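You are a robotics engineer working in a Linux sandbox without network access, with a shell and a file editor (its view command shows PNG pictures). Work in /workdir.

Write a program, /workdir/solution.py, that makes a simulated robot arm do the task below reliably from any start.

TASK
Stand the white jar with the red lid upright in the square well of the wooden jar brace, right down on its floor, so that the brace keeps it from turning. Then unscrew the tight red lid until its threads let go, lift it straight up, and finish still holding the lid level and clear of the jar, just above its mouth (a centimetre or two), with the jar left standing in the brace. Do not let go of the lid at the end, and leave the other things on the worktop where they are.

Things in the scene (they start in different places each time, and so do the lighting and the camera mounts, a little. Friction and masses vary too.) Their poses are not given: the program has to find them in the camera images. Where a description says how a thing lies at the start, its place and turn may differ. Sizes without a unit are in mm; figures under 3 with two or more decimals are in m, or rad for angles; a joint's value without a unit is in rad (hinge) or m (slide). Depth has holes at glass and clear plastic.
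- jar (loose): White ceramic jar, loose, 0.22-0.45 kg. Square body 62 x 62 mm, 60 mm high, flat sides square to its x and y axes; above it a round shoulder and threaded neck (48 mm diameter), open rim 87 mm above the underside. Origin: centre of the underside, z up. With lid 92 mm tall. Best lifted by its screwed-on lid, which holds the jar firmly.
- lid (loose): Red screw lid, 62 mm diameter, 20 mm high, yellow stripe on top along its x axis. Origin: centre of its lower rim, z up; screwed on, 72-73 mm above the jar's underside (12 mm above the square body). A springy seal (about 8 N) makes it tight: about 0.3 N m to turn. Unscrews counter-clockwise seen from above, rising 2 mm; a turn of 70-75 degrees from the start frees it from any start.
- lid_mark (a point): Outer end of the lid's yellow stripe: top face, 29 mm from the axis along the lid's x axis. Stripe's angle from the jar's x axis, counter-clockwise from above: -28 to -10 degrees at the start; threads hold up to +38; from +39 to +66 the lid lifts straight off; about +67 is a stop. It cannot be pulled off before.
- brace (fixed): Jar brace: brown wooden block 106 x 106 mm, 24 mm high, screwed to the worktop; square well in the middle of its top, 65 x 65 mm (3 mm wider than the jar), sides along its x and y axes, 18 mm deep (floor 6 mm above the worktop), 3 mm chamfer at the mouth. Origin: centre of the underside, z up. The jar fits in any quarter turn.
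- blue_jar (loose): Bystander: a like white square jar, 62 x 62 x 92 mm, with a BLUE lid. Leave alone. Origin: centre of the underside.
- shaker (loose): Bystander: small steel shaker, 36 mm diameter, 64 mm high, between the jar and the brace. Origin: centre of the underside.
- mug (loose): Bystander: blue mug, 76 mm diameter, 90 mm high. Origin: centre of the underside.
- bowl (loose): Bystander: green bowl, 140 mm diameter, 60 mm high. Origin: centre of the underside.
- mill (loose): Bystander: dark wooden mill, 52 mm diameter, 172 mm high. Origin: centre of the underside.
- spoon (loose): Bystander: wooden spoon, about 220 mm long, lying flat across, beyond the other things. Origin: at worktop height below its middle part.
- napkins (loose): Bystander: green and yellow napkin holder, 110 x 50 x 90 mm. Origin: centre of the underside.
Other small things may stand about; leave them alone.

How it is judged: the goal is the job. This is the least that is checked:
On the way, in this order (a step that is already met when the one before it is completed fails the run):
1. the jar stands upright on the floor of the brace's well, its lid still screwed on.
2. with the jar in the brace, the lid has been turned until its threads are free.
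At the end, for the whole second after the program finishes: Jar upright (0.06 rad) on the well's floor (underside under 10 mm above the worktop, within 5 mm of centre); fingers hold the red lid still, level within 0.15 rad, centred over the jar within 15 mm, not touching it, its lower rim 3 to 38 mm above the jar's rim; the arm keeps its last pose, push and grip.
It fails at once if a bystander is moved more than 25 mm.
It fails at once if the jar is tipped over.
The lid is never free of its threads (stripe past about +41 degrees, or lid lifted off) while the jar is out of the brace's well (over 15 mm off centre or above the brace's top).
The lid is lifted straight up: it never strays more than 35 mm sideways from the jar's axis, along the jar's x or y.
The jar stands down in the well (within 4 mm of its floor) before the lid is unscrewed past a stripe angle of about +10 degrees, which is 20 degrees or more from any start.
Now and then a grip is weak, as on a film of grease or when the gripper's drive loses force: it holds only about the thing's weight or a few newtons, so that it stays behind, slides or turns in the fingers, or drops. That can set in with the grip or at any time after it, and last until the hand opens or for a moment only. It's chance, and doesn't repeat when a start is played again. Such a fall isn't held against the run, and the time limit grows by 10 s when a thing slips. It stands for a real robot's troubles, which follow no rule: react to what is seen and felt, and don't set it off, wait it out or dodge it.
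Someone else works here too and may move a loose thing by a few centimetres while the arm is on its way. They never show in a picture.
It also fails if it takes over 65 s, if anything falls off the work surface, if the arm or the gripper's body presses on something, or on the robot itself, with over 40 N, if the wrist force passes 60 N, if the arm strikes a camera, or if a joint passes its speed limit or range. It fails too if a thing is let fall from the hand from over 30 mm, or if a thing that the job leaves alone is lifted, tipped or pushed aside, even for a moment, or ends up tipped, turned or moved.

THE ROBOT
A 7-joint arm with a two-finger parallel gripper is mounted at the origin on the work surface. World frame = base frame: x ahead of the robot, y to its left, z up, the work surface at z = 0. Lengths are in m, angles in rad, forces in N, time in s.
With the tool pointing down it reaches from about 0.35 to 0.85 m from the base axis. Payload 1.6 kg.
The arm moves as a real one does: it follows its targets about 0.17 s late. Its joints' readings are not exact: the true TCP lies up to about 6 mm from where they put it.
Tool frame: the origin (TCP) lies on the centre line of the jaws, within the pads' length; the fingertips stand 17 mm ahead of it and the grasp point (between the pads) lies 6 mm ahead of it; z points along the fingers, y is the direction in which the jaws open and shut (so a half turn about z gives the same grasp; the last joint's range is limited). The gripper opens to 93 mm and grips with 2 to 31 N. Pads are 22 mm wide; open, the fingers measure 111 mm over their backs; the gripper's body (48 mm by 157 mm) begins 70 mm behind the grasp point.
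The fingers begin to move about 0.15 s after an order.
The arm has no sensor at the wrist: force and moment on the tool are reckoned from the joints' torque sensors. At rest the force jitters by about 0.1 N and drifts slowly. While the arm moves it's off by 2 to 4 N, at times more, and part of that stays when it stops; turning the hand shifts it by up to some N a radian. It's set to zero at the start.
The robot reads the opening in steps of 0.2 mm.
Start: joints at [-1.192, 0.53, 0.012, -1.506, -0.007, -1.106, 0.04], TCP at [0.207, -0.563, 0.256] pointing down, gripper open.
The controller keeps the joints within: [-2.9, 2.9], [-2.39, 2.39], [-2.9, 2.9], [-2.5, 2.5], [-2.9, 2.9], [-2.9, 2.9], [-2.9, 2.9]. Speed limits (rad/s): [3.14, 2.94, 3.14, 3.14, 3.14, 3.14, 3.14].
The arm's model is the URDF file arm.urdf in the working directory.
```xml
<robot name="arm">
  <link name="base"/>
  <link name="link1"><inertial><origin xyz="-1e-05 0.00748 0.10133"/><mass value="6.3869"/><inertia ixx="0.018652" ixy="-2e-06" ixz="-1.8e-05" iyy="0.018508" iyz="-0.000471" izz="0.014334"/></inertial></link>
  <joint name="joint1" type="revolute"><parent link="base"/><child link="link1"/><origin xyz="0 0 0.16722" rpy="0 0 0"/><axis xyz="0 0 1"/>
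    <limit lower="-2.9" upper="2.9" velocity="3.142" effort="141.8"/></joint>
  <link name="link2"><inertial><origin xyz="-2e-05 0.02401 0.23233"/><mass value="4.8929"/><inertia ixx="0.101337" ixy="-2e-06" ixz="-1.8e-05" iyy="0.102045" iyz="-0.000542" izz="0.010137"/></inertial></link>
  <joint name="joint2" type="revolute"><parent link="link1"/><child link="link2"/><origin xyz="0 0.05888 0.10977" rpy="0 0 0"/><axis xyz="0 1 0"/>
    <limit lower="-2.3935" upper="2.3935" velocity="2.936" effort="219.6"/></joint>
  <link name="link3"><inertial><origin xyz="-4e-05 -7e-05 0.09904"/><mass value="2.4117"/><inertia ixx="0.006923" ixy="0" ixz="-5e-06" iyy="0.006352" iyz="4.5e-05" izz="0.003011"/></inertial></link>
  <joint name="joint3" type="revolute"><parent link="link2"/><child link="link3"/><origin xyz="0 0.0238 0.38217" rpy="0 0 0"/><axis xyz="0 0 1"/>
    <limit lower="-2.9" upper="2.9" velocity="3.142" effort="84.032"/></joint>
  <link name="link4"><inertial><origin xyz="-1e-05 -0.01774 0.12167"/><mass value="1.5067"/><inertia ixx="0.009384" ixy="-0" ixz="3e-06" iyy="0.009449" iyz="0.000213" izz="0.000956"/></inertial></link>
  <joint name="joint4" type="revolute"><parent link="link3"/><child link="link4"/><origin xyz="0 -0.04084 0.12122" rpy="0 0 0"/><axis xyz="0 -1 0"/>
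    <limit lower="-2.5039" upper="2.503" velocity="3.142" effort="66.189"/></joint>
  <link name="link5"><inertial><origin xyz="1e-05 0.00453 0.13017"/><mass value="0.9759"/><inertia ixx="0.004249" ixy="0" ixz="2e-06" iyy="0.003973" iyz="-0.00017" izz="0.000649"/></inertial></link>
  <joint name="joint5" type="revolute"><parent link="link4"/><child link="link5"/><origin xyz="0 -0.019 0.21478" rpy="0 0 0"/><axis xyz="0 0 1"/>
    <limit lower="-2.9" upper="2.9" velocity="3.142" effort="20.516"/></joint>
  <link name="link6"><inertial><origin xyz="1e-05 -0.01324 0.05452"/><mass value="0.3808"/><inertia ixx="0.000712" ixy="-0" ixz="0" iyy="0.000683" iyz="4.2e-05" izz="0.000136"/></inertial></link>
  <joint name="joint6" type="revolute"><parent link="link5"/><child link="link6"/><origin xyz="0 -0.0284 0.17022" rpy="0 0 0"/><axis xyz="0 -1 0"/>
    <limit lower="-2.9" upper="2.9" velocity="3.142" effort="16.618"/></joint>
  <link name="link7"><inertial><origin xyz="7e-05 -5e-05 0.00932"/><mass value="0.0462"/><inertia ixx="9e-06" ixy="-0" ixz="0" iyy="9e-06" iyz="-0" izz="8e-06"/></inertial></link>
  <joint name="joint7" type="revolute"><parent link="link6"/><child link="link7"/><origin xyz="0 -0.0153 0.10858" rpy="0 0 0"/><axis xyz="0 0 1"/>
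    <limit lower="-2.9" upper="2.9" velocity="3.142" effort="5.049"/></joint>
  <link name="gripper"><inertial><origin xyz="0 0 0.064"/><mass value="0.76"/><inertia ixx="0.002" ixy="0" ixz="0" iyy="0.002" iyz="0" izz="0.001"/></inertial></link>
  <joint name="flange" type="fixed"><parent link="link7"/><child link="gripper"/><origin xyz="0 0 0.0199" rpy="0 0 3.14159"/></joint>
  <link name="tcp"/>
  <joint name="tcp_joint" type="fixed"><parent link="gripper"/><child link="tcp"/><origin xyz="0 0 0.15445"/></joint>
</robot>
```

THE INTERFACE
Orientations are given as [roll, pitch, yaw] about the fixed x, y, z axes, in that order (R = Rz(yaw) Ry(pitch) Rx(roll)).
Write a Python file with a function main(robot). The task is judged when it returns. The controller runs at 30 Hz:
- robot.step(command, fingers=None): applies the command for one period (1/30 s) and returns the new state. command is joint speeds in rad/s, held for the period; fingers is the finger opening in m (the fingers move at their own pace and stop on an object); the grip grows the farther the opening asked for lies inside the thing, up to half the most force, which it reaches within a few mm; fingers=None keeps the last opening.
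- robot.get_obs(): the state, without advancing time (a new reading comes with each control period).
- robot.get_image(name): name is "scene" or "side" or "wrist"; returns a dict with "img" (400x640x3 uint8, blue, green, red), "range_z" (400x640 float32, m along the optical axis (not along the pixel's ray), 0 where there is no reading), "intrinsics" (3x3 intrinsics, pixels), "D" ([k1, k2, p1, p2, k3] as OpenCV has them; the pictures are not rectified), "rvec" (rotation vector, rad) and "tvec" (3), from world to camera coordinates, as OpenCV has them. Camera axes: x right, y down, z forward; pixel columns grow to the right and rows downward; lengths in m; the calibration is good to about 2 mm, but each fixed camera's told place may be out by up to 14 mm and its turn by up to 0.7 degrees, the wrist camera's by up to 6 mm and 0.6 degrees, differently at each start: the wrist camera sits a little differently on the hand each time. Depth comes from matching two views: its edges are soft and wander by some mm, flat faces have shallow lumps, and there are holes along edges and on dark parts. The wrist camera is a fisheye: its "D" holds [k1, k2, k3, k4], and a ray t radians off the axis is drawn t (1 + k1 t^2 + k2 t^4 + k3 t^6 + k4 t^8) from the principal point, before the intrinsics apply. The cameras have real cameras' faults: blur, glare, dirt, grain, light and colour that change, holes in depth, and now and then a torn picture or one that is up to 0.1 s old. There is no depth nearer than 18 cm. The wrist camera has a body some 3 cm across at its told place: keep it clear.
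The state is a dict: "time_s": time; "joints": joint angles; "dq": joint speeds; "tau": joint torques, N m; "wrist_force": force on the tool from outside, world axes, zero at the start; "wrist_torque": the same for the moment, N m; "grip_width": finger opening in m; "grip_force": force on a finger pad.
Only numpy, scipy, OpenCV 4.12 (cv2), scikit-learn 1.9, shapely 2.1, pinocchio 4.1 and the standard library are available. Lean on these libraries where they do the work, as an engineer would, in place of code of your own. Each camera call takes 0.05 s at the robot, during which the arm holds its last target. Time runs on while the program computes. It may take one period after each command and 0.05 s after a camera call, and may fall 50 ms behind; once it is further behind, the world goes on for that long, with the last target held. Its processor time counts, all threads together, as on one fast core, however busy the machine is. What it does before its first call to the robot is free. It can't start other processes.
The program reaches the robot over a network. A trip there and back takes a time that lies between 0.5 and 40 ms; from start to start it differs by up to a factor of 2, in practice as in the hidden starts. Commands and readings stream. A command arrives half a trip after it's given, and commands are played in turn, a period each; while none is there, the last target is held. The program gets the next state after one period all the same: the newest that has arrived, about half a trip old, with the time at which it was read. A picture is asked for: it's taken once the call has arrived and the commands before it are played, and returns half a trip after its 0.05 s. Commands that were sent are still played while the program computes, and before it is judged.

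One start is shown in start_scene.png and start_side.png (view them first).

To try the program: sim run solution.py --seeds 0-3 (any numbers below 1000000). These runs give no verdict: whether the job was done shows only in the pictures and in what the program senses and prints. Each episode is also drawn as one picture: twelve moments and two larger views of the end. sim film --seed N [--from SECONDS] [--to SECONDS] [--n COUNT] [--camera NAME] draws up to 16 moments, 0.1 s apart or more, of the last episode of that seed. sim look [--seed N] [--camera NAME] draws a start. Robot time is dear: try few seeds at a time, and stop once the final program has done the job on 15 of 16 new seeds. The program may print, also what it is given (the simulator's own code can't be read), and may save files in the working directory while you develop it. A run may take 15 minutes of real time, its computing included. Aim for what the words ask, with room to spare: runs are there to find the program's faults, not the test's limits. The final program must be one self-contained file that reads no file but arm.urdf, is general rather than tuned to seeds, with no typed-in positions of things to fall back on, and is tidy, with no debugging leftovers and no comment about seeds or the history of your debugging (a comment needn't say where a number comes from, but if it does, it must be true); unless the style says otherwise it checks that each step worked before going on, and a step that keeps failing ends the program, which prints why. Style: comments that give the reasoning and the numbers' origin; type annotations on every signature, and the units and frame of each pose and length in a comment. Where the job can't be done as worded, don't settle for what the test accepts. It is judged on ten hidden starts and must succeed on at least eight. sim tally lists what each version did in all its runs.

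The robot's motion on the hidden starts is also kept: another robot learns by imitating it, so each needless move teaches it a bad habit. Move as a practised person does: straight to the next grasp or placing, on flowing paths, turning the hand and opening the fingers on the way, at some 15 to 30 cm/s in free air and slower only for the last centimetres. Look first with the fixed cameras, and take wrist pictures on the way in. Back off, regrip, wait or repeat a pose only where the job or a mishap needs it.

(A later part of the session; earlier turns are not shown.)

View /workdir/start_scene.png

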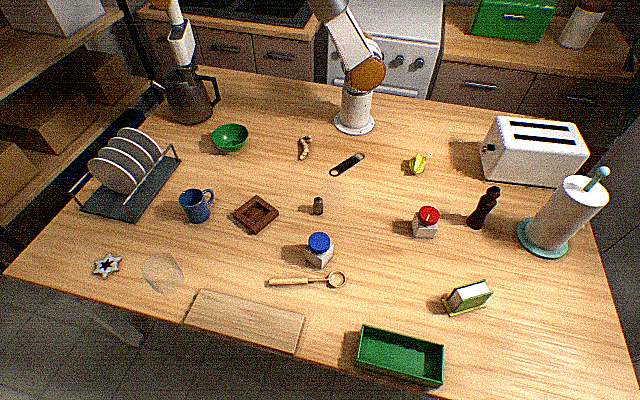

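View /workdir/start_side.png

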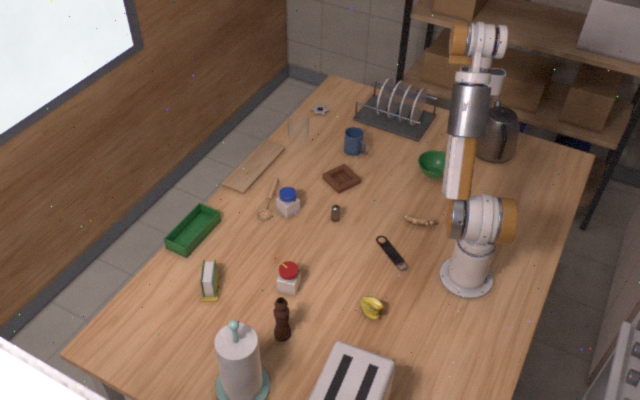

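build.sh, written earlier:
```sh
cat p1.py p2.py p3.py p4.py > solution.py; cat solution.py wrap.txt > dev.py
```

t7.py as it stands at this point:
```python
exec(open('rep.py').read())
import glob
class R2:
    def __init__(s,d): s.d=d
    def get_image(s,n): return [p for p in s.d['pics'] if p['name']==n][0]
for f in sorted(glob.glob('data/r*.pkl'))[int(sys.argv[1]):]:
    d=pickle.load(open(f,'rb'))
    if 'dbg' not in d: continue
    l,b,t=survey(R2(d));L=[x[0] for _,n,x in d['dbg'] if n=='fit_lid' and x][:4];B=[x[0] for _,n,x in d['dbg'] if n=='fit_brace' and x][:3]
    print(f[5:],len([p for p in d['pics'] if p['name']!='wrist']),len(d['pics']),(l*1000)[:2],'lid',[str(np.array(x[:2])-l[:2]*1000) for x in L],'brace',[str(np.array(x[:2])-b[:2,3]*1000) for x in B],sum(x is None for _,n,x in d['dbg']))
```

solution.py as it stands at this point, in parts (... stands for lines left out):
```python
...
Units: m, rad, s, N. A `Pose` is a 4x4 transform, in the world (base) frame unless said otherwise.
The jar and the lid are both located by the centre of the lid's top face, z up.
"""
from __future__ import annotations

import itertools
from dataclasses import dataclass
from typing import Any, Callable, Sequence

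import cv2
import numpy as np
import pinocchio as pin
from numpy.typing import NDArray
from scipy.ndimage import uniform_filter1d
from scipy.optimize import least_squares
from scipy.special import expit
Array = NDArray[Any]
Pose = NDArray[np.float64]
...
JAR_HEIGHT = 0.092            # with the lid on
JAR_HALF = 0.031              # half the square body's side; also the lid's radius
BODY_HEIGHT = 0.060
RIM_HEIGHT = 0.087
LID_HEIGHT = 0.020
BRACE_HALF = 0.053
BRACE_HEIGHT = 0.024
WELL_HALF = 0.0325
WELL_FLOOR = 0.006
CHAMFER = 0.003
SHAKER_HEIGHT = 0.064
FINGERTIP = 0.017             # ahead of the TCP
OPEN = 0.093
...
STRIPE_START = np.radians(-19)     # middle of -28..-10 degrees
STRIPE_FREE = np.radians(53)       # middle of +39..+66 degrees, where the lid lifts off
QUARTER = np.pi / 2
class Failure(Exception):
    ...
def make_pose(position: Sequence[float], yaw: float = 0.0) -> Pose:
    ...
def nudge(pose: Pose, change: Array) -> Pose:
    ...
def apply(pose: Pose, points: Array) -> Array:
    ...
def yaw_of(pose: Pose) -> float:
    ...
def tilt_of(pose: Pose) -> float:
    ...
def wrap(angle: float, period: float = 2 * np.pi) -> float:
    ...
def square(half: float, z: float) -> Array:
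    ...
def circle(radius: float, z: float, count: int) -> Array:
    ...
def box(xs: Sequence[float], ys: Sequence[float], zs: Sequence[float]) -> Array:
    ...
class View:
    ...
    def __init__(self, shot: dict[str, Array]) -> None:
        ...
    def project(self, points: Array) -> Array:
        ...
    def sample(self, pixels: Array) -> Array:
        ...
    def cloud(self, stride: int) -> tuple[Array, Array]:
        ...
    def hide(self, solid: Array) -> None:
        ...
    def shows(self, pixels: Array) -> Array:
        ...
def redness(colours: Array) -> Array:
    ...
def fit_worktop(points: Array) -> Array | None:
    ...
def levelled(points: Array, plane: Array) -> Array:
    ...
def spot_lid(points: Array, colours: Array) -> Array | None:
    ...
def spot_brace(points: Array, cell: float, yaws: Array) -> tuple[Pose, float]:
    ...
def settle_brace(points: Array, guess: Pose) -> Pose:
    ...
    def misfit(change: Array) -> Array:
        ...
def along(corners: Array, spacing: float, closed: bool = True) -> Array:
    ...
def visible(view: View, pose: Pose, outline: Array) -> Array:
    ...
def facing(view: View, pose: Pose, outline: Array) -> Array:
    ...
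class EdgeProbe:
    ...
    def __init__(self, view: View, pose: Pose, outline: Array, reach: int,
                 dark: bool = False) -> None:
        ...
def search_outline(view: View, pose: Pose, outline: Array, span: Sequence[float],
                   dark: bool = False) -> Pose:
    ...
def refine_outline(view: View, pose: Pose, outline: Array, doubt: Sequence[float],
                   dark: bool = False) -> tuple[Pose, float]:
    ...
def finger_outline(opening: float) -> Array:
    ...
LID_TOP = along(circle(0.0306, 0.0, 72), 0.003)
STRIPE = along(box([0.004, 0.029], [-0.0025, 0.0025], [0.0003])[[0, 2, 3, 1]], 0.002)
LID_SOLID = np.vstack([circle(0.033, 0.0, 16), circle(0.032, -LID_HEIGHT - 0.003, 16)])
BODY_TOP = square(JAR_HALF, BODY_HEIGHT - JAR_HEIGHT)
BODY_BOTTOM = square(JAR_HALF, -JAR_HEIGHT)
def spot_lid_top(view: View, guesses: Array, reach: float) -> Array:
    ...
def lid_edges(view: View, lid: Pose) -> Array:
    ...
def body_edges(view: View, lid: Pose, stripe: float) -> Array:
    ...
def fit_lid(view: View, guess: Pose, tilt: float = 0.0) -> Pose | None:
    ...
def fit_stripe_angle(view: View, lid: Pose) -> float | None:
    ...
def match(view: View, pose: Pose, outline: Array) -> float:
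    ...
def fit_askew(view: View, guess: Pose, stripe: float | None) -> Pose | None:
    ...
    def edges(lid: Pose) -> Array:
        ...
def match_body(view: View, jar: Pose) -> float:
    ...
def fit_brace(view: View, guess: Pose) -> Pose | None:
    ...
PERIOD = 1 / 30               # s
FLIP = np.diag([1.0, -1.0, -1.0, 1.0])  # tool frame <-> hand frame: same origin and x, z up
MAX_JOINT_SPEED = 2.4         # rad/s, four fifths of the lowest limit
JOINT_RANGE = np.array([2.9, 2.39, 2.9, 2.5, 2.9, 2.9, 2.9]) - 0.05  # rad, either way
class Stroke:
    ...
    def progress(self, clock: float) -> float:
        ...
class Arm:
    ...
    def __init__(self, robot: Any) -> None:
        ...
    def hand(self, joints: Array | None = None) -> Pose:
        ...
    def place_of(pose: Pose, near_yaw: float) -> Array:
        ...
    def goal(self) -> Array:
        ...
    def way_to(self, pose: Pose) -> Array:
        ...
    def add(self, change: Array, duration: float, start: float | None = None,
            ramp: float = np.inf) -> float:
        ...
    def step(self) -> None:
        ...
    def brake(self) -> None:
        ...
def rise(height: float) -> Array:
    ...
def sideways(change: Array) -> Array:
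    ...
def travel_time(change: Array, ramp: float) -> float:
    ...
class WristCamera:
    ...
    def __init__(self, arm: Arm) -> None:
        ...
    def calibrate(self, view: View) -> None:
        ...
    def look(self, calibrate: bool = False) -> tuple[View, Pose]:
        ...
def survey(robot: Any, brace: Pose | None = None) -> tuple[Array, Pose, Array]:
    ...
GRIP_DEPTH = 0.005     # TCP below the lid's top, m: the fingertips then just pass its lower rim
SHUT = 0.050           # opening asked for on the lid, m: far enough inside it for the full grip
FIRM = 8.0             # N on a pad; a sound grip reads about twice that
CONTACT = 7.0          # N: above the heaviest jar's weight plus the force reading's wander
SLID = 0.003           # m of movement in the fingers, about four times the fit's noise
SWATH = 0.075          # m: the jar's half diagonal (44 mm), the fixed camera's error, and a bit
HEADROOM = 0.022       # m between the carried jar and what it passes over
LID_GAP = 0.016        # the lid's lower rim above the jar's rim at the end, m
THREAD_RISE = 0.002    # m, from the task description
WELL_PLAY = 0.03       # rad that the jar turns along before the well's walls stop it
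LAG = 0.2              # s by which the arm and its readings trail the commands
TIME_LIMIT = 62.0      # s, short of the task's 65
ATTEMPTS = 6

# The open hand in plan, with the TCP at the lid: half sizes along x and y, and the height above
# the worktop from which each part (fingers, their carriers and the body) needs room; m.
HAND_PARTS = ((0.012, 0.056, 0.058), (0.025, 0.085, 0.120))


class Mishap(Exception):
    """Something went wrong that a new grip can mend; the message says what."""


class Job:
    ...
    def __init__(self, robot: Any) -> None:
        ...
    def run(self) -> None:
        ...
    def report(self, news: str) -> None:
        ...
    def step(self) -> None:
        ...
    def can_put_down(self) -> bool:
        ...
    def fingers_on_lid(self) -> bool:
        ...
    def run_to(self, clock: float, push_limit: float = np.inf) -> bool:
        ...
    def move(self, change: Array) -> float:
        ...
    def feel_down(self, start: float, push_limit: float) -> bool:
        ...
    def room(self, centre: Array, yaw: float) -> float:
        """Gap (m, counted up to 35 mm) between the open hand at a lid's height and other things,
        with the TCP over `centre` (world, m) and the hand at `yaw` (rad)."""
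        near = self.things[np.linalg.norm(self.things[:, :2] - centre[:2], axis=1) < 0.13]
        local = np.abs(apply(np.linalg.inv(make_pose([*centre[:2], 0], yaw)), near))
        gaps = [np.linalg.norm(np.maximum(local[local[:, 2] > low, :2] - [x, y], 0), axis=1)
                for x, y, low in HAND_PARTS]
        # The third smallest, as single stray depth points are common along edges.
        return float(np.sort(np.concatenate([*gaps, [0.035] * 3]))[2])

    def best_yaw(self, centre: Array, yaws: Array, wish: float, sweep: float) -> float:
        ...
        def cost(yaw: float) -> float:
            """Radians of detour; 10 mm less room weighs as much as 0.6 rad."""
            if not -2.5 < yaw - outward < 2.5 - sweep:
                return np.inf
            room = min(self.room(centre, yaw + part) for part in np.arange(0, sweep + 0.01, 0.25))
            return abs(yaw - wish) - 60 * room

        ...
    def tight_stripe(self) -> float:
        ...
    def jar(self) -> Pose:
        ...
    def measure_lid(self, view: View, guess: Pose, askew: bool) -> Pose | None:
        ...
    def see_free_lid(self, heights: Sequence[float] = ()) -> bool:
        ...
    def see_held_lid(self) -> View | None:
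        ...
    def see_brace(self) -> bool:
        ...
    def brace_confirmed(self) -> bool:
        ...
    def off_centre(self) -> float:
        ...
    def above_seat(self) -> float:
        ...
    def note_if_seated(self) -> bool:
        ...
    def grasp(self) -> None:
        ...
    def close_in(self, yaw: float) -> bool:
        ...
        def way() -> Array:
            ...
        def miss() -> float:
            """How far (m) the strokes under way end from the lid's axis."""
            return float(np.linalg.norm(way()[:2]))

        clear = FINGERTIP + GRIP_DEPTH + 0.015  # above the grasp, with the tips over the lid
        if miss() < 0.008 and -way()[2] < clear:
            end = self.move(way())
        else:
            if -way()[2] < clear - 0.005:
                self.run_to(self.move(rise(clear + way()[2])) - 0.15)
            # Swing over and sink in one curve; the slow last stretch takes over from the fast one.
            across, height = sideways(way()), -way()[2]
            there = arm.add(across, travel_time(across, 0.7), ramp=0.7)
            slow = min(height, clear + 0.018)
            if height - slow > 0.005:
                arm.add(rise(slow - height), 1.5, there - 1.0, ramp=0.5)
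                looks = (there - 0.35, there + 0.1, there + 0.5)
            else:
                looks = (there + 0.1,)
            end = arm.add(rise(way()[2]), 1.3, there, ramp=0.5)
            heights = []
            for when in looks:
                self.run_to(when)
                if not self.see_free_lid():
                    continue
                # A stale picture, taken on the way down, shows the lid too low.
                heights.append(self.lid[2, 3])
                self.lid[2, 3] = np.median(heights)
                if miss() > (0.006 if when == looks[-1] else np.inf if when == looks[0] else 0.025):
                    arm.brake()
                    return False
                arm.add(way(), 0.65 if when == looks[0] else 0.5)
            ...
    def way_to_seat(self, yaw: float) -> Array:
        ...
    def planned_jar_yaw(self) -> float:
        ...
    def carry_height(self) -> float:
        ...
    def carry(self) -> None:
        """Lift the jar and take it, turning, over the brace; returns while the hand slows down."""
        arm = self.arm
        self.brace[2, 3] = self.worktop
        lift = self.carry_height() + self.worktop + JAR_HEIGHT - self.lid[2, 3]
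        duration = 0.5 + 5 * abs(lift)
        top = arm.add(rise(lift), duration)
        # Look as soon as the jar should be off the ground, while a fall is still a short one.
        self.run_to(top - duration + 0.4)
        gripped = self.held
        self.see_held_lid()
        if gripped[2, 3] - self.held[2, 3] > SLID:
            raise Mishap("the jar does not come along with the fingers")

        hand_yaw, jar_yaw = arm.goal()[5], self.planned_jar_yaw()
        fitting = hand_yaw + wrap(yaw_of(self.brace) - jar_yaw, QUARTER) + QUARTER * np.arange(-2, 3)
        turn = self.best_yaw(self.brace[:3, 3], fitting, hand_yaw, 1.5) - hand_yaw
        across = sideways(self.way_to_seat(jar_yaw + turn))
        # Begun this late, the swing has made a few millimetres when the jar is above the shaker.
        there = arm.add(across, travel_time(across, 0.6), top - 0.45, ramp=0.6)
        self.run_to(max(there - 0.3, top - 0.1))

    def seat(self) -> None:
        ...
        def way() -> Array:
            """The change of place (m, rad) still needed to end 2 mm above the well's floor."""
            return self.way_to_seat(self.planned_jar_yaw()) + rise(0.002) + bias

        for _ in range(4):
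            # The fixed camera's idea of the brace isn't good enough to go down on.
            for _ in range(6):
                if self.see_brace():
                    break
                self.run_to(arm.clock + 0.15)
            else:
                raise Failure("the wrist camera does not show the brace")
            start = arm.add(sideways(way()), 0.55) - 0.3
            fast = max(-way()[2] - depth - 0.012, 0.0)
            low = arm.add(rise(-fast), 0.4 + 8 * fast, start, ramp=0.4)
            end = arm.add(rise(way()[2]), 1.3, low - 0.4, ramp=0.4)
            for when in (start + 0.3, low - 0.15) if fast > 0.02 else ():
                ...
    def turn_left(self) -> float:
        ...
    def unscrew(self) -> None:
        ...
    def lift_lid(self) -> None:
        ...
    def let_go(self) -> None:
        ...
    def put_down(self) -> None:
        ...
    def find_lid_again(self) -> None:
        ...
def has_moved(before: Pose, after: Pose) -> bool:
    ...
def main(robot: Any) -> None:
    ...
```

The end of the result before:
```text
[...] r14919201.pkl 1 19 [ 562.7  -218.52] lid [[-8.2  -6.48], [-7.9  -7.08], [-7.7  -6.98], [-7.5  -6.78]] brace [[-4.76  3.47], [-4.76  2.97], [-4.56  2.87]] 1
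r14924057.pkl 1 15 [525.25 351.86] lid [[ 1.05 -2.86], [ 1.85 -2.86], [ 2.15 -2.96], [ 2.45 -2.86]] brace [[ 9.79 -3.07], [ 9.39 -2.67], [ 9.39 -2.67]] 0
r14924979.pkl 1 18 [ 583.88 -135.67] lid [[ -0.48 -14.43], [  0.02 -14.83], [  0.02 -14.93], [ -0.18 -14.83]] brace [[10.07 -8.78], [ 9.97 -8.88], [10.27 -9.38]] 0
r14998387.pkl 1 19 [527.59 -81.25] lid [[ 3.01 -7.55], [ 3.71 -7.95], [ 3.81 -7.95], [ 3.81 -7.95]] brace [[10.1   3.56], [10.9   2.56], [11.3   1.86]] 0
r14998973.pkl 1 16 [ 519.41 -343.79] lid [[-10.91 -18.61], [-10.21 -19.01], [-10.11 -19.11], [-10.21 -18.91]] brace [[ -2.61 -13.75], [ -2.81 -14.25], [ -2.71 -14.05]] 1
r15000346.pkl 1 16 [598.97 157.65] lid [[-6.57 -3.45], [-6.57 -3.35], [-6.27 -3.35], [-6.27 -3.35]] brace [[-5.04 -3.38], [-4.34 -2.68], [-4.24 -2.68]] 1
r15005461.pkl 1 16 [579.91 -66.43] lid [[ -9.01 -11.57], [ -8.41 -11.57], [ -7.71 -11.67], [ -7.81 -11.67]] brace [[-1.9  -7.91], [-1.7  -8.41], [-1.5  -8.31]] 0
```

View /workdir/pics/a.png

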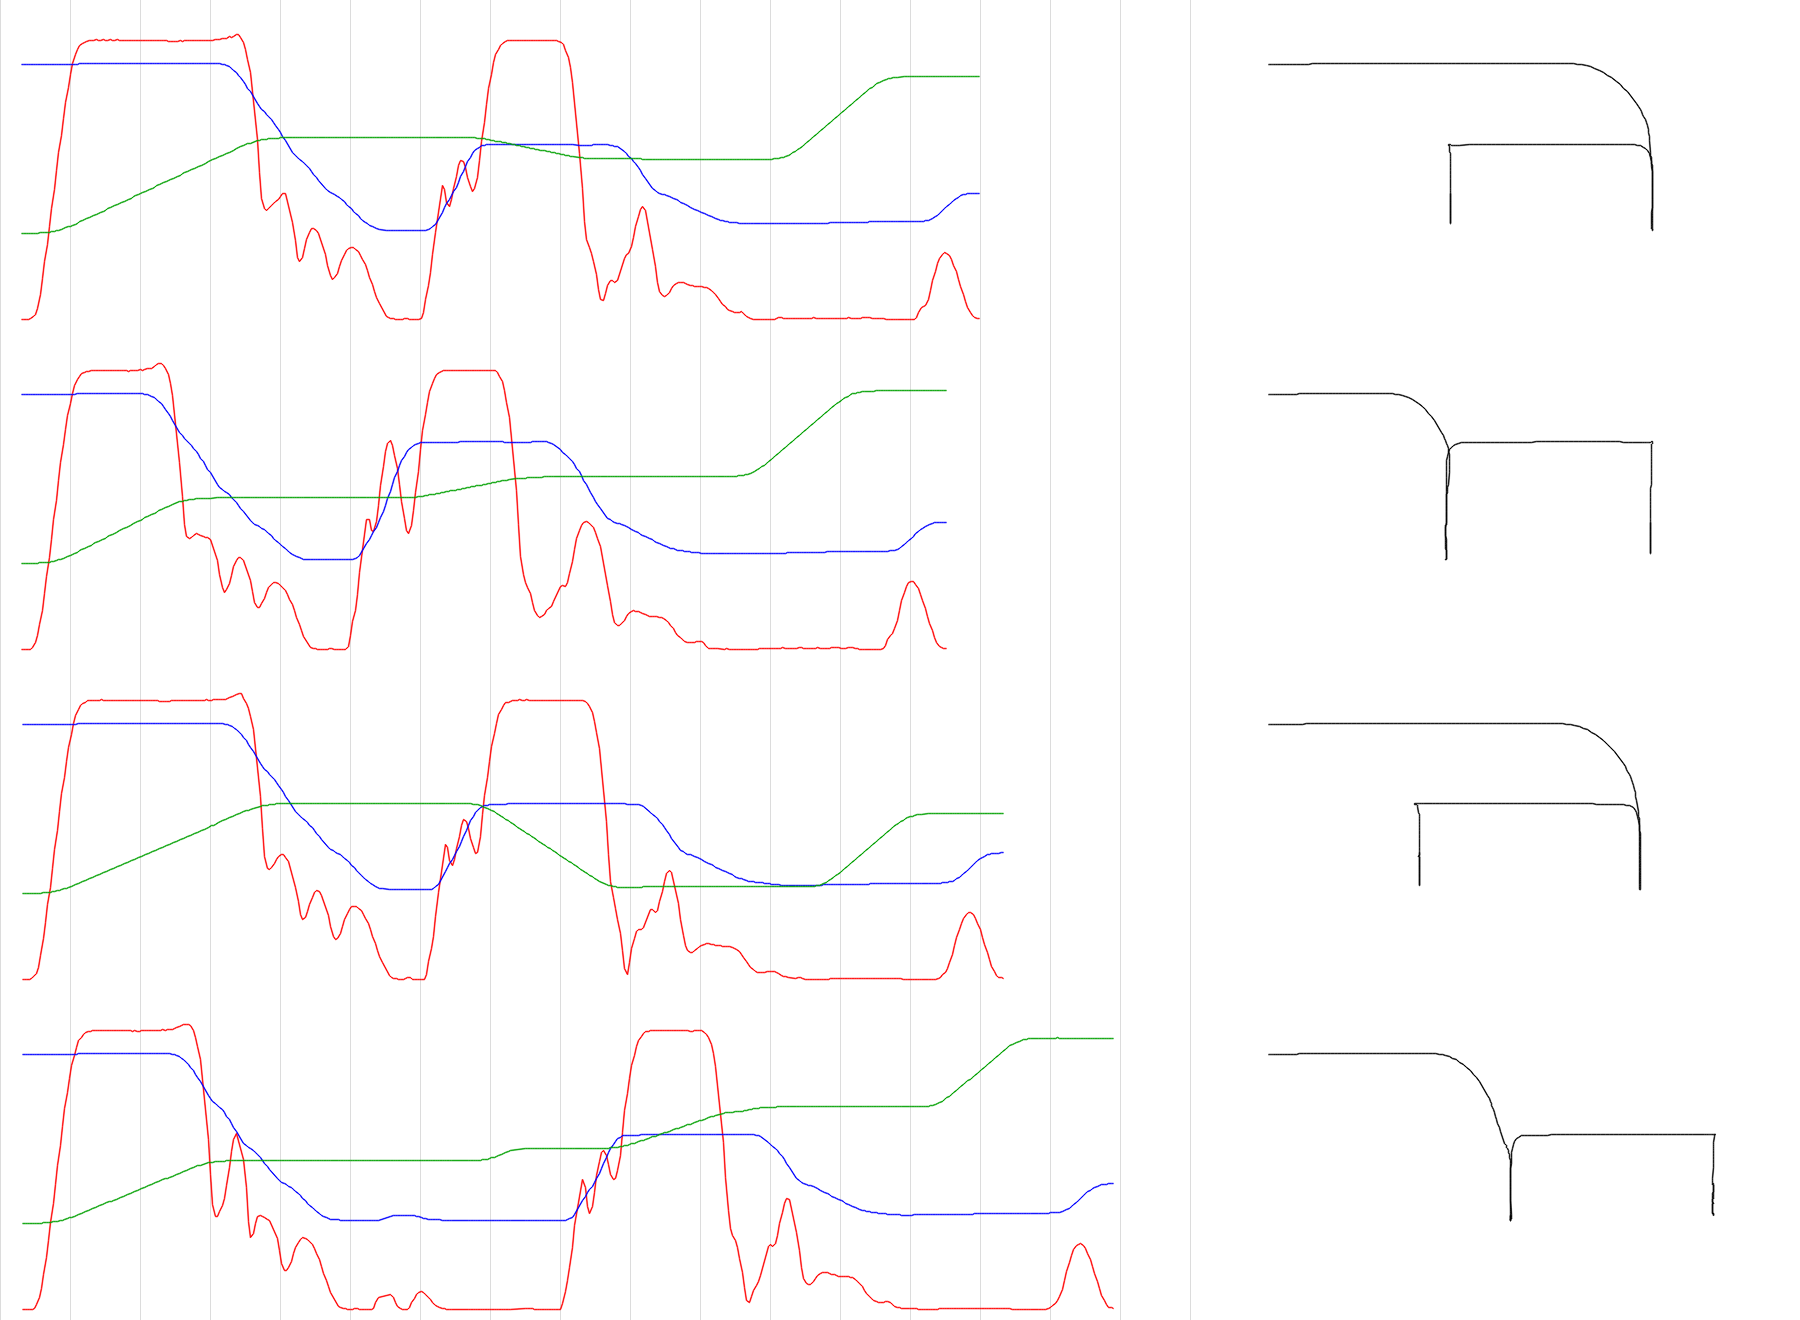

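```bash
cd /workdir; python3 - <<'E'
s=open('p4.py').read()
def rep(a,b):
    global s
    assert a in s,a
    s=s.replace(a,b)
rep("self.run_to(max(there - 0.3, top - 0.1))","self.run_to(max(there - 0.5, top - 0.1))")
rep("            start = arm.add(sideways(way()), 0.55) - 0.3\n","""            # The swing is all but over when the descent has used up the headroom.
            start = arm.add(sideways(way()), 0.5) - 0.45
""")
rep("(start + 0.3, low - 0.15)","(start + 0.4, low - 0.1)")
rep("""Radians of detour; 10 mm less room weighs as much as 0.6 rad.""","""Radians of detour; a gap 10 mm short weighs as 0.2 rad, one 30 mm short as 1.8.""")
rep("return abs(yaw - wish) - 60 * room","return abs(yaw - wish) + 2000 * (AMPLE - room) ** 2")
rep("[0.035] * 3","[AMPLE] * 3");rep("counted up to 35 mm","counted up to AMPLE")
rep("((0.012, 0.056, 0.058), (0.025, 0.085, 0.120))","((0.012, 0.056, 0.066), (0.025, 0.085, 0.120))\nAMPLE = 0.035          # m of room beside the hand that covers the fixed camera's error")
rep("looks = (there - 0.35, there + 0.1, there + 0.5)","looks = [(there - 0.35, np.inf), (there + 0.1, 0.025), (there + 0.5, 0.006)]")
rep("looks = (there + 0.1,)","looks = [(there + 0.1, 0.006)]")
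rep("            for when in looks:\n","            for when, reach in looks:  # s, and how far (m) it can still be steered from then on\n")
rep("miss() > (0.006 if when == looks[-1] else np.inf if when == looks[0] else 0.025)","miss() > reach")
rep("arm.add(way(), 0.65 if when == looks[0] else 0.5)","arm.add(way(), 0.65 if reach == np.inf else 0.5)")
open('p4.py','w').write(s)
s=open('p1.py').read();rep("Any, Callable, Sequence","Any, Sequence");open('p1.py','w').write(s)
E
sh build.sh; awk 'length>100{print FILENAME": "FNR": "length}' solution.py; sed -n '/^# ---* job/,$p' solution.py
```

```bash
cd /workdir; cat > t8.py <<'E'
exec(open('rep.py').read())
import glob
class R2:
    def __init__(s,d): s.d=d
    def get_image(s,n): return [p for p in s.d['pics'] if p['name']==n][0]
for f in sorted(glob.glob('data/r*.pkl'))[1:]:
    d=pickle.load(open(f,'rb'));j=Job.__new__(Job)
    l,b,j.things=survey(R2(d));j.lid=make_pose(l);j.brace=b
    f2=lambda c:np.array([j.room(c,np.arctan2(c[1],c[0])+a) for a in np.radians(np.arange(-90,90,22.5))])*1000
    print(f[5:],l[:2]*1000,f2(l).round(),b[:2,3]*1000,f2(b[:3,3]).round(),round(j.carry_height()*1000))
E
OMP_NUM_THREADS=1 python3 t8.py
```

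```text
solution.py: 224: 101
solution.py: 306: 101
solution.py: 560: 102
solution.py: 1048: 101
# ------------------------------------------------------------------------------------- job

GRIP_DEPTH = 0.005     # TCP below the lid's top, m: the fingertips then just pass its lower rim
SHUT = 0.050           # opening asked for on the lid, m: far enough inside it for the full grip
FIRM = 8.0             # N on a pad; a sound grip reads about twice that
CONTACT = 7.0          # N: above the heaviest jar's weight plus the force reading's wander
SLID = 0.003           # m of movement in the fingers, about four times the fit's noise
SWATH = 0.075          # m: the jar's half diagonal (44 mm), the fixed camera's error, and a bit
HEADROOM = 0.022       # m between the carried jar and what it passes over
LID_GAP = 0.016        # the lid's lower rim above the jar's rim at the end, m
THREAD_RISE = 0.002    # m, from the task description
WELL_PLAY = 0.03       # rad that the jar turns along before the well's walls stop it
LAG = 0.2              # s by which the arm and its readings trail the commands
TIME_LIMIT = 62.0      # s, short of the task's 65
ATTEMPTS = 6

# The open hand in plan, with the TCP at the lid: half sizes along x and y, and the height above
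# the worktop from which each part (fingers, their carriers and the body) needs room; m.
HAND_PARTS = ((0.012, 0.056, 0.066), (0.025, 0.085, 0.120))
AMPLE = 0.035          # m of room beside the hand that covers the fixed camera's error


class Mishap(Exception):
    """Something went wrong that a new grip can mend; the message says what."""


class Job:
    """The task, step by step. Every pose kept here is the latest estimate."""

    def __init__(self, robot: Any) -> None:
        self.arm = Arm(robot)
        lid_top, self.brace, self.things = survey(robot)
        self.camera = WristCamera(self.arm)
        self.lid = make_pose(lid_top)
        self.worktop = 0.0                  # its height as the joints' readings have it, m
        self.held = np.eye(4)               # the lid in the hand frame
        self.stripes: list[float] = []      # the tight lid's stripe from the jar's x axis, rad
        self.brace_fits: list[Array] = []   # x, y, z (world, m) and yaw (rad), one a picture
        self.jar_yaw: float | None = None   # world, rad; known once the jar stands in the well
        self.disturbed = False              # the jar or lid may have fallen and lie askew
        self.gripping = False
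        self.putting_down = False           # after a mishap
        self.picked_at = lid_top            # where the lid was last gripped (world, m)

    def run(self) -> None:
        """Do the job, taking a new grip after each mishap."""
        for _ in range(ATTEMPTS):
            try:
                self.grasp()
                if self.jar_yaw is None:
                    self.carry()
                    self.seat()
                self.unscrew()
                self.lift_lid()
                return
            except Mishap as mishap:
                self.report(f"{mishap}; taking a new grip")
                self.let_go()
                self.find_lid_again()
        raise Failure(f"no success in {ATTEMPTS} grips")

    def report(self, news: str) -> None:
        """Print a line of the run's log."""
        print(f"{self.arm.state['time_s']:5.1f} s: {news}")

    # ---- moving

    def step(self) -> None:
        """One period of motion, watching the time and the grip."""
        self.arm.step()
        if self.arm.state["time_s"] > TIME_LIMIT:
            raise Failure("out of time")
        if self.gripping and not self.fingers_on_lid():
            raise Mishap("the lid has slipped out of the fingers")
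        if (self.gripping and not self.putting_down and self.arm.state["grip_force"] < FIRM
                and self.can_put_down()):
            raise Mishap("the grip has gone weak")

    def can_put_down(self) -> bool:
        """Whether what is held can be set down where the hand would stop. If not, as over the
        shaker or the brace's rim, going on is the lesser risk."""
        stop = self.arm.place[:2]
        if self.jar_yaw is not None or np.linalg.norm(stop - self.picked_at[:2]) < 0.01:
            return True
        return np.sum(np.linalg.norm(self.things[:, :2] - stop, axis=1) < SWATH) < 5

    def fingers_on_lid(self) -> bool:
        """Whether the opening is the lid's width, with some force if the jar hangs from it."""
        state = self.arm.state
        return (abs(state["grip_width"] - 2 * JAR_HALF) < 0.005
                and (self.jar_yaw is not None or state["grip_force"] > 0.5))

    def run_to(self, clock: float, push_limit: float = np.inf) -> bool:
        """Keep moving until `clock` (s on the arm's clock). If the upward force on the tool
        (world, N) passes `push_limit` before then, stop there and return False."""
        while self.arm.clock < clock - 1e-6:
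            self.step()
            if self.arm.state["wrist_force"][2] > push_limit:
                self.arm.brake()
                return False
        return True

    def move(self, change: Array) -> float:
        """Begin a short move (m, rad) in free air; returns the time (s) at which it ends."""
        return self.arm.add(change, travel_time(change, 0.6), ramp=0.6)

    def feel_down(self, start: float, push_limit: float) -> bool:
        """Creep down from `start` (s) until something pushes back with `push_limit` (N).

        Arm and worktop give about 1 mm per 10 N and the arm trails, hence only 8 mm/s.
        """
        return not self.run_to(self.arm.add(rise(-0.009), 1.4, start, ramp=0.3) + LAG, push_limit)

    def room(self, centre: Array, yaw: float) -> float:
        """Gap (m, counted up to AMPLE) between the open hand at a lid's height and other things,
        with the TCP over `centre` (world, m) and the hand at `yaw` (rad)."""
        near = self.things[np.linalg.norm(self.things[:, :2] - centre[:2], axis=1) < 0.13]
        local = np.abs(apply(np.linalg.inv(make_pose([*centre[:2], 0], yaw)), near))
        gaps = [np.linalg.norm(np.maximum(local[local[:, 2] > low, :2] - [x, y], 0), axis=1)
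                for x, y, low in HAND_PARTS]
        # The third smallest, as single stray depth points are common along edges.
        return float(np.sort(np.concatenate([*gaps, [AMPLE] * 3]))[2])

    def best_yaw(self, centre: Array, yaws: Array, wish: float, sweep: float) -> float:
        """Of `yaws` (rad), the nearest to `wish` that leaves the hand room over `centre` (world,
        m), and the last joint range, for turning on by `sweep` (rad)."""
        outward = np.arctan2(centre[1], centre[0])  # the yaw at which the last joint is near zero

        def cost(yaw: float) -> float:
            """Radians of detour; a gap 10 mm short weighs as 0.2 rad, one 30 mm short as 1.8."""
            if not -2.5 < yaw - outward < 2.5 - sweep:
                return np.inf
            room = min(self.room(centre, yaw + part) for part in np.arange(0, sweep + 0.01, 0.25))
            return abs(yaw - wish) + 2000 * (AMPLE - room) ** 2

        return float(min(yaws, key=cost))

    # ---- seeing

    def tight_stripe(self) -> float:
        """The tight lid's stripe from the jar's x axis, rad."""
        return float(np.median(self.stripes)) if self.stripes else STRIPE_START

    def jar(self) -> Pose:
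        """The jar's pose while its lid is tight."""
        return self.lid @ make_pose([0, 0, 0], -self.tight_stripe())

    def measure_lid(self, view: View, guess: Pose, askew: bool) -> Pose | None:
        """The lid's pose near `guess`, tilted from it only if it may be `askew`. Also notes how
        the jar's body is turned under a tight lid."""
        tight = self.jar_yaw is None
        if askew:
            return fit_askew(view, guess, self.tight_stripe() if tight else None)
        lid = fit_lid(view, guess)
        stripe = fit_stripe_angle(view, lid) if tight and lid is not None else None
        if stripe is not None:
            self.stripes.append(stripe)
        return lid

    def see_free_lid(self, heights: Sequence[float] = ()) -> bool:
        """Look for the lid, which isn't gripped, around where it was; and at other `heights`
        (world, m), if given."""
        view, _ = self.camera.look(calibrate=self.arm.state["grip_width"] > OPEN - 0.001)
        x, y, z = self.lid[:3, 3]
        top = spot_lid_top(view, np.array([[x, y, height] for height in (z, *heights)]), 0.08)
        lid = self.measure_lid(view, make_pose(top), self.disturbed)
        if lid is not None:
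            self.lid = lid
        return lid is not None

    def see_held_lid(self) -> View | None:
        """Measure how the lid sits in the fingers; returns the picture if that worked.

        A picture may be torn, so a lid that seems to have moved gets a second, wider look.
        """
        for again in (False, True):
            view, hand = self.camera.look()
            guess = hand @ self.held
            if again:
                lower = guess[:3, 3] - np.outer(np.arange(0, 0.025, 0.006), [0, 0, 1])
                guess[:3, 3] = spot_lid_top(view, lower, 0.015)
            lid = self.measure_lid(view, guess, again or self.disturbed)
            if lid is None:
                continue
            held = np.linalg.inv(hand) @ lid
            if again or not has_moved(self.held, held):
                self.lid, self.held = lid, held
                return view
        self.lid = hand @ self.held
        return None

    def see_brace(self) -> bool:
        """Measure the gripped jar and the brace below it in one picture."""
        view = self.see_held_lid()
        if view is None:
            return False
        view.hide(apply(self.lid, LID_SOLID))
        view.hide(apply(self.jar(), np.vstack([BODY_TOP, BODY_BOTTOM]) * [1.06, 1.06, 1]))
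        brace = fit_brace(view, self.brace)
        if brace is None:
            return False
        yaw = yaw_of(self.brace) + wrap(yaw_of(brace) - yaw_of(self.brace), QUARTER)
        self.brace_fits.append(np.r_[brace[:3, 3], yaw])
        x, y, self.worktop, yaw = np.median(self.brace_fits, axis=0)
        self.brace = make_pose([x, y, self.worktop], yaw)
        return True

    def brace_confirmed(self) -> bool:
        """Whether two pictures agree with the brace's estimate; a single one may be stale."""
        return sum(np.linalg.norm(fit[:3] - self.brace[:3, 3]) < 0.0015
                   for fit in self.brace_fits) >= 2

    def off_centre(self) -> float:
        """How far the lid is from the well's axis, m."""
        return float(np.linalg.norm(self.lid[:2, 3] - self.brace[:2, 3]))

    def above_seat(self) -> float:
        """How much higher the lid is than on a jar that stands on the well's floor, m."""
        return float(self.lid[2, 3] - self.worktop - WELL_FLOOR - JAR_HEIGHT)

    def note_if_seated(self) -> bool:
        """Whether the jar, its lid tight, stands on the well's floor; if so, note its yaw."""
        askew = wrap(yaw_of(self.jar()) - yaw_of(self.brace), QUARTER)
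        if (self.brace_fits and self.off_centre() < 0.006 and abs(self.above_seat()) < 0.004
                and tilt_of(self.lid) < 0.08):
            self.jar_yaw = yaw_of(self.jar()) - askew
            self.report(f"the jar stands in the well, {self.off_centre() * 1000:.1f} mm off "
                        f"centre and {self.above_seat() * 1000:+.1f} mm from its floor")
        return self.jar_yaw is not None

    # ---- the steps

    def grasp(self) -> None:
        """Bring the open fingers down around the lid and close them."""
        arm, centre = self.arm, self.lid[:3, 3]
        # The lid is round, so any yaw grips it: leave the last joint be, if there's room.
        bearing = np.arctan2(centre[1], centre[0]) - np.arctan2(arm.place[1], arm.place[0])
        wish = arm.place[5] + bearing
        sweep = 0.0 if self.jar_yaw is None else max(self.turn_left(), 0.0)
        yaw = self.best_yaw(centre, wish + np.arange(-12, 13) * 0.2, wish, sweep)
        for _ in range(4):
            if self.close_in(yaw):
                break
        else:
            raise Mishap("the fingers could not be brought around the lid")

        self.held = np.linalg.inv(arm.hand(arm.joints)) @ self.lid
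        if not self.disturbed:
            self.worktop = self.lid[2, 3] - JAR_HEIGHT
        arm.fingers, deadline = SHUT, arm.clock + 0.8
        while arm.state["grip_force"] < FIRM or not self.fingers_on_lid():
            if arm.clock > deadline:
                raise Mishap("the fingers have no firm hold of the lid")
            self.step()
        self.gripping, self.picked_at = True, self.lid[:3, 3].copy()
        self.disturbed = tilt_of(self.lid) > 0.03
        self.report("gripped the lid")

    def close_in(self, yaw: float) -> bool:
        """One go at placing the open hand, at `yaw` (rad), around the lid, steered by pictures.
        Stops short and returns False if the lid turns out to be elsewhere."""
        arm = self.arm

        def way() -> Array:
            """The change of place (m, rad) still needed, with the hand square to the lid."""
            return arm.way_to(self.lid @ make_pose([0, 0, -GRIP_DEPTH], yaw - yaw_of(self.lid)))

        def miss() -> float:
            """How far (m) the strokes under way end from the lid's axis."""
            return float(np.linalg.norm(way()[:2]))

        clear = FINGERTIP + GRIP_DEPTH + 0.015  # above the grasp, with the tips over the lid
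        if miss() < 0.008 and -way()[2] < clear:
            end = self.move(way())
        else:
            if -way()[2] < clear - 0.005:
                self.run_to(self.move(rise(clear + way()[2])) - 0.15)
            # Swing over and sink in one curve; the slow last stretch takes over from the fast one.
            across, height = sideways(way()), -way()[2]
            there = arm.add(across, travel_time(across, 0.7), ramp=0.7)
            slow = min(height, clear + 0.018)
            if height - slow > 0.005:
                arm.add(rise(slow - height), 1.5, there - 1.0, ramp=0.5)
                looks = [(there - 0.35, np.inf), (there + 0.1, 0.025), (there + 0.5, 0.006)]
            else:
                looks = [(there + 0.1, 0.006)]
            end = arm.add(rise(way()[2]), 1.3, there, ramp=0.5)
            heights = []
            for when, reach in looks:  # s, and how far (m) it can still be steered from then on
                self.run_to(when)
                if not self.see_free_lid():
                    continue
                # A stale picture, taken on the way down, shows the lid too low.
                heights.append(self.lid[2, 3])
                self.lid[2, 3] = np.median(heights)
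                if miss() > reach:
                    arm.brake()
                    return False
                arm.add(way(), 0.65 if reach == np.inf else 0.5)
            if not heights:
                raise Mishap("the lid is not where it was")
        if not self.run_to(end, arm.state["wrist_force"][2] + CONTACT):
            raise Mishap("the fingers have met something on the way down")
        self.see_free_lid()
        return miss() < 0.004 and abs(way()[2]) < 0.005

    def way_to_seat(self, yaw: float) -> Array:
        """The change of place (m, rad) that would stand the jar in the well at `yaw` (world, rad),
        or rather at the nearest quarter turn that fits."""
        yaw += wrap(yaw_of(self.brace) - yaw, QUARTER) + self.tight_stripe()
        lid = make_pose(self.brace[:3, 3] + [0, 0, WELL_FLOOR + JAR_HEIGHT], yaw)
        return self.arm.way_to(lid @ np.linalg.inv(self.held))

    def planned_jar_yaw(self) -> float:
        """The jar's yaw (world, rad) when the strokes under way have ended."""
        return float(self.arm.goal()[5] + yaw_of(self.held) - self.tight_stripe())

    def carry_height(self) -> float:
        """Height (m) above the worktop at which the jar's underside clears all on its way."""
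        if self.off_centre() < 0.035:
            return BRACE_HEIGHT + HEADROOM
        start, way = self.lid[:2, 3], self.brace[:2, 3] - self.lid[:2, 3]
        share = np.clip((self.things[:, :2] - start) @ way / (way @ way), 0, 1)
        under = np.linalg.norm(self.things[:, :2] - start - np.outer(share, way), axis=1) < SWATH
        # The shaker always counts, as steel may give no depth; the top few points may be strays.
        return float(np.sort(np.r_[self.things[under, 2], [SHAKER_HEIGHT] * 5])[-5] + HEADROOM)

    def carry(self) -> None:
        """Lift the jar and take it, turning, over the brace; returns while the hand slows down."""
        arm = self.arm
        self.brace[2, 3] = self.worktop
        lift = self.carry_height() + self.worktop + JAR_HEIGHT - self.lid[2, 3]
        duration = 0.5 + 5 * abs(lift)
        top = arm.add(rise(lift), duration)
        # Look as soon as the jar should be off the ground, while a fall is still a short one.
        self.run_to(top - duration + 0.4)
        gripped = self.held
        self.see_held_lid()
        if gripped[2, 3] - self.held[2, 3] > SLID:
            raise Mishap("the jar does not come along with the fingers")

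        hand_yaw, jar_yaw = arm.goal()[5], self.planned_jar_yaw()
        fitting = hand_yaw + wrap(yaw_of(self.brace) - jar_yaw, QUARTER) + QUARTER * np.arange(-2, 3)
        turn = self.best_yaw(self.brace[:3, 3], fitting, hand_yaw, 1.5) - hand_yaw
        across = sideways(self.way_to_seat(jar_yaw + turn))
        # Begun this late, the swing has made a few millimetres when the jar is above the shaker.
        there = arm.add(across, travel_time(across, 0.6), top - 0.45, ramp=0.6)
        self.run_to(max(there - 0.5, top - 0.1))

    def seat(self) -> None:
        """Lower the jar into the well, steered by pictures, until the floor is felt."""
        arm = self.arm
        depth = BRACE_HEIGHT - WELL_FLOOR
        bias = np.zeros(6)  # sideways correction (m) learnt from catching on the well's mouth

        def way() -> Array:
            """The change of place (m, rad) still needed to end 2 mm above the well's floor."""
            return self.way_to_seat(self.planned_jar_yaw()) + rise(0.002) + bias

        for _ in range(4):
            # The fixed camera's idea of the brace isn't good enough to go down on.
            for _ in range(6):
                if self.see_brace():
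                    break
                self.run_to(arm.clock + 0.15)
            else:
                raise Failure("the wrist camera does not show the brace")
            # The swing is all but over when the descent has used up the headroom.
            start = arm.add(sideways(way()), 0.5) - 0.45
            fast = max(-way()[2] - depth - 0.012, 0.0)
            low = arm.add(rise(-fast), 0.4 + 8 * fast, start, ramp=0.4)
            end = arm.add(rise(way()[2]), 1.3, low - 0.4, ramp=0.4)
            for when in (start + 0.4, low - 0.1) if fast > 0.02 else ():
                self.run_to(when)
                self.see_brace()
                if not self.brace_confirmed():
                    self.see_brace()
                arm.add(way(), 0.4)
            self.run_to(low)
            force = np.array(arm.state["wrist_force"])
            limit = force[2] + CONTACT
            touched = not self.run_to(end - 0.3, limit) or self.feel_down(end - 0.3, limit)
            push = arm.state["wrist_force"][:2] - force[:2]
            self.run_to(arm.clock + 3 * PERIOD)
            self.see_held_lid()
            if self.note_if_seated():
                if np.linalg.norm(self.held[:3, 3] - [0, 0, GRIP_DEPTH]) > 0.006:
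                    raise Mishap("the lid has slid in the fingers")
                return
            if not touched:
                raise Mishap("the well's floor was not felt")
            self.disturbed = True
            self.report(f"the jar catches {self.above_seat() * 1000:.0f} mm above the floor")
            if np.linalg.norm(push) > 2.5:  # The chamfer pushes it towards the middle.
                bias[:2] += 0.002 * push / np.linalg.norm(push)
            self.run_to(self.move(rise(depth + 0.008 - self.above_seat())))
        raise Mishap("the jar does not go into the well")

    def turn_left(self) -> float:
        """How far (rad) the lid has still to turn to the middle of where it lifts off."""
        return wrap(self.jar_yaw + WELL_PLAY + STRIPE_FREE - yaw_of(self.lid))

    def unscrew(self) -> None:
        """Turn the lid about its own axis, rising with its threads, until the stripe says free."""
        arm, turn = self.arm, self.turn_left()
        leeway = np.radians(8)  # of the 13 degrees to either side at which it still lifts off
        if abs(turn) > leeway:
            lid = arm.hand(arm.joints) @ self.held
            climb = THREAD_RISE * turn / (STRIPE_FREE - STRIPE_START)
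            goal = nudge(lid, np.array([0, 0, climb, 0, 0, turn])) @ np.linalg.inv(self.held)
            self.run_to(arm.add(arm.way_to(goal), 0.5 + abs(turn), ramp=0.5) + 0.1)
            if self.see_held_lid() is None:
                raise Mishap("the lid can't be seen in the fingers")
            if abs(self.turn_left()) > leeway:
                raise Mishap("the lid has not turned with the fingers")
        stripe = STRIPE_FREE - self.turn_left()
        self.report(f"the threads are free, with the stripe at {np.degrees(stripe):+.0f} degrees")

    def lift_lid(self) -> None:
        """Lift the lid straight up off the jar, and check that it came and the jar stayed."""
        arm, before = self.arm, self.held
        height = self.worktop + WELL_FLOOR + RIM_HEIGHT + LID_GAP + LID_HEIGHT
        lid = arm.hand(arm.joints) @ self.held
        goal = make_pose([*lid[:2, 3], height], yaw_of(lid)) @ np.linalg.inv(self.held)
        self.run_to(arm.add(arm.way_to(goal), 0.9) + LAG)
        view = self.see_held_lid()
        if view is None or has_moved(before, self.held):
            raise Mishap("the lid is not held fast")

        view.hide(apply(self.lid, LID_SOLID))
        standing = make_pose(self.brace[:3, 3] + [0, 0, WELL_FLOOR + JAR_HEIGHT], self.jar_yaw)
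        hanging = make_pose(self.lid[:3, 3], self.jar_yaw)
        if match_body(view, hanging) > match_body(view, standing) + 0.05:
            raise Mishap("the jar has come up with the lid")
        self.report(f"done: the lid is held {(self.lid[2, 3] - height + LID_GAP) * 1000:.0f} mm "
                    f"above the jar's rim, {self.off_centre() * 1000:.1f} mm off centre")

    # ---- after a mishap

    def let_go(self) -> None:
        """Stop, put down whatever still hangs in the fingers, and open them."""
        arm = self.arm
        arm.brake()
        self.disturbed = self.putting_down = True
        if self.gripping:
            try:
                self.put_down()
            except Mishap:
                arm.brake()
            self.lid[:2, 3] = arm.place[:2]  # Set down or fallen, it is about below the hand.
        self.gripping = self.putting_down = False
        arm.fingers, deadline = OPEN, arm.clock + 1.0
        self.run_to(arm.clock + LAG)
        while arm.state["grip_width"] < OPEN - 0.001 and arm.clock < deadline:
            self.step()

    def put_down(self) -> None:
        """Lower what is held until it rests, on the well's floor if it's over it."""
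        arm = self.arm
        self.run_to(arm.clock + 2 * PERIOD)
        self.see_held_lid()
        self.step()
        self.lid = arm.hand(arm.joints) @ self.held
        height = self.above_seat() + (0.0 if self.off_centre() < 0.006 else WELL_FLOOR)
        if height < 0.002:
            return
        # The last stretch is slow: a jar that has slid further rests sooner than thought.
        fast = max(height - 0.02, 0.0)
        low = arm.add(rise(-fast), 0.3 + 8 * fast, ramp=0.3) if fast else arm.clock + 0.3
        end = arm.add(rise(fast - height), 0.3 + (height - fast) / 0.03, low - 0.3, ramp=0.3)
        self.run_to(end, arm.state["wrist_force"][2] + CONTACT)

    def find_lid_again(self) -> None:
        """Locate the lid after a mishap: from where the hand is, or else from higher up."""
        arm = self.arm
        # On the worktop, in the well, caught in its mouth, or on top of the brace.
        heights = self.worktop + JAR_HEIGHT + np.array([0, WELL_FLOOR, 0.015, BRACE_HEIGHT])
        if not (self.see_free_lid(heights) or self.see_free_lid(heights)):
            self.run_to(self.move(rise(max(0.22 - arm.goal()[2], 0.0))) + LAG)
            if not self.see_free_lid(heights):
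                self.lid = make_pose(survey(arm.robot, self.brace)[0] + [0, 0, self.worktop])
                return
        if self.jar_yaw is None:
            self.note_if_seated()
        elif self.off_centre() > 0.035:
            raise Failure("the lid has fallen off the jar")


def has_moved(before: Pose, after: Pose) -> bool:
    """Whether a lid has slid, tipped or turned between two of its poses in the hand frame."""
    change = np.linalg.inv(before) @ after
    return bool(np.linalg.norm(change[:3, 3]) > SLID or tilt_of(change) > 0.05
                or abs(yaw_of(change)) > 0.07)


def main(robot: Any) -> None:
    """Entry point: do the job, or print why it had to stop."""
    cv2.setNumThreads(1)  # All threads' time counts, and the pictures are small.
    try:
        Job(robot).run()
    except Failure as failure:
        print(f"Stopped: {failure}.")
```

```text
r14345256.pkl [ 454.21 -210.57] [31. 18.  0.  0.  8. 27. 35. 35.] [519.54  99.98] [35. 35. 35. 35. 35. 35. 35. 35.] 93
r14345570.pkl [480.07 266.97] [24. 35. 35. 35. 35. 22.  2.  5.] [494.51 -52.66] [35. 35. 35. 35. 35. 35. 35. 35.] 86
r14346144.pkl [513.98 133.02] [35. 35. 35. 35. 35. 35. 35. 35.] [ 449.58 -165.99] [35. 35. 35. 35. 35. 35. 35. 35.] 86
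r14695166.pkl [ 559.27 -249.09] [35. 35. 35. 35. 35. 35. 35. 35.] [529.57 330.63] [35. 35. 35. 35. 35. 35. 35. 35.] 86
r14695425.pkl [494.82 -53.91] [12.  0.  1. 18. 33. 35. 35. 28.] [549.62 149.52] [35. 35. 35. 35. 35. 35. 35. 35.] 90
r14699459.pkl [474.1  230.12] [ 5. 24. 35. 35. 35. 27.  9.  2.] [ 464.59 -140.68] [35. 35. 35. 35. 35. 35. 35. 35.] 90
r14699632.pkl [ 426.62 -131.29] [35. 35. 35. 35. 35. 35. 35. 35.] [594.58 178.37] [35. 35. 35. 35. 35. 35. 35. 35.] 86
r14816484.pkl [ 568.2  -196.38] [35. 27. 11.  7. 24. 35. 35. 35.] [619.56 209.24] [35. 35. 35. 35. 35. 35. 35. 35.] 118
r14816537.pkl [613.26  70.03] [35. 35. 35. 35. 35. 29. 29. 32.] [ 584.54 -117.55] [35. 35. 35. 35. 35. 35. 35. 35.] 108
r14817567.pkl [505.91 198.7 ] [25. 35. 35. 35. 35. 31. 17.  9.] [ 579.55 -207.04] [35. 35. 35. 35. 35. 35. 35. 35.] 86
r14818072.pkl [592.28 170.97] [35. 35. 35. 35. 35. 35. 35. 35.] [ 364.51 -275.79] [35. 35. 35. 35. 35. 35. 35. 35.] 86
r14871730.pkl [ 562.7  -218.52] [33. 16.  2.  3. 18. 34. 35. 35.] [594.66 197.43] [35. 35. 35. 35. 35. 35. 35. 35.] 91
r14910008.pkl [527.59 -81.25] [33. 17. 15. 30. 35. 35. 35. 35.] [524.5  182.24] [35. 35. 35. 35. 35. 35. 35. 35.] 86
r14919201.pkl [ 562.7  -218.52] [33. 16.  2.  3. 18. 34. 35. 35.] [594.66 197.43] [35. 35. 35. 35. 35. 35. 35. 35.] 91
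r14924057.pkl [525.25 351.86] [17. 20. 33. 35. 35. 35. 28. 19.] [ 609.51 -226.03] [35. 35. 35. 35. 35. 35. 35. 35.] 110
r14924979.pkl [ 583.88 -135.67] [18.  0.  4. 23. 35. 35. 35. 33.] [634.53 163.78] [35. 35. 35. 35. 35. 35. 35. 35.] 117
r14998387.pkl [527.59 -81.25] [33. 17. 15. 30. 35. 35. 35. 35.] [524.5  182.24] [35. 35. 35. 35. 35. 35. 35. 35.] 86
r14998973.pkl [ 519.41 -343.79] [33. 19.  0.  0. 11. 31. 35. 35.] [589.51 199.55] [35. 35. 35. 35. 35. 35. 35. 35.] 95
r15000346.pkl [598.97 157.65] [35. 35. 35. 35. 35. 35. 35. 35.] [ 489.54 -131.02] [35. 35. 35. 35. 35. 35. 35. 35.] 86
r15005461.pkl [579.91 -66.43] [26.  9.  1. 22. 35. 35. 35. 35.] [444.5  334.51] [35. 35. 35. 35. 35. 35. 35. 35.] 86
```

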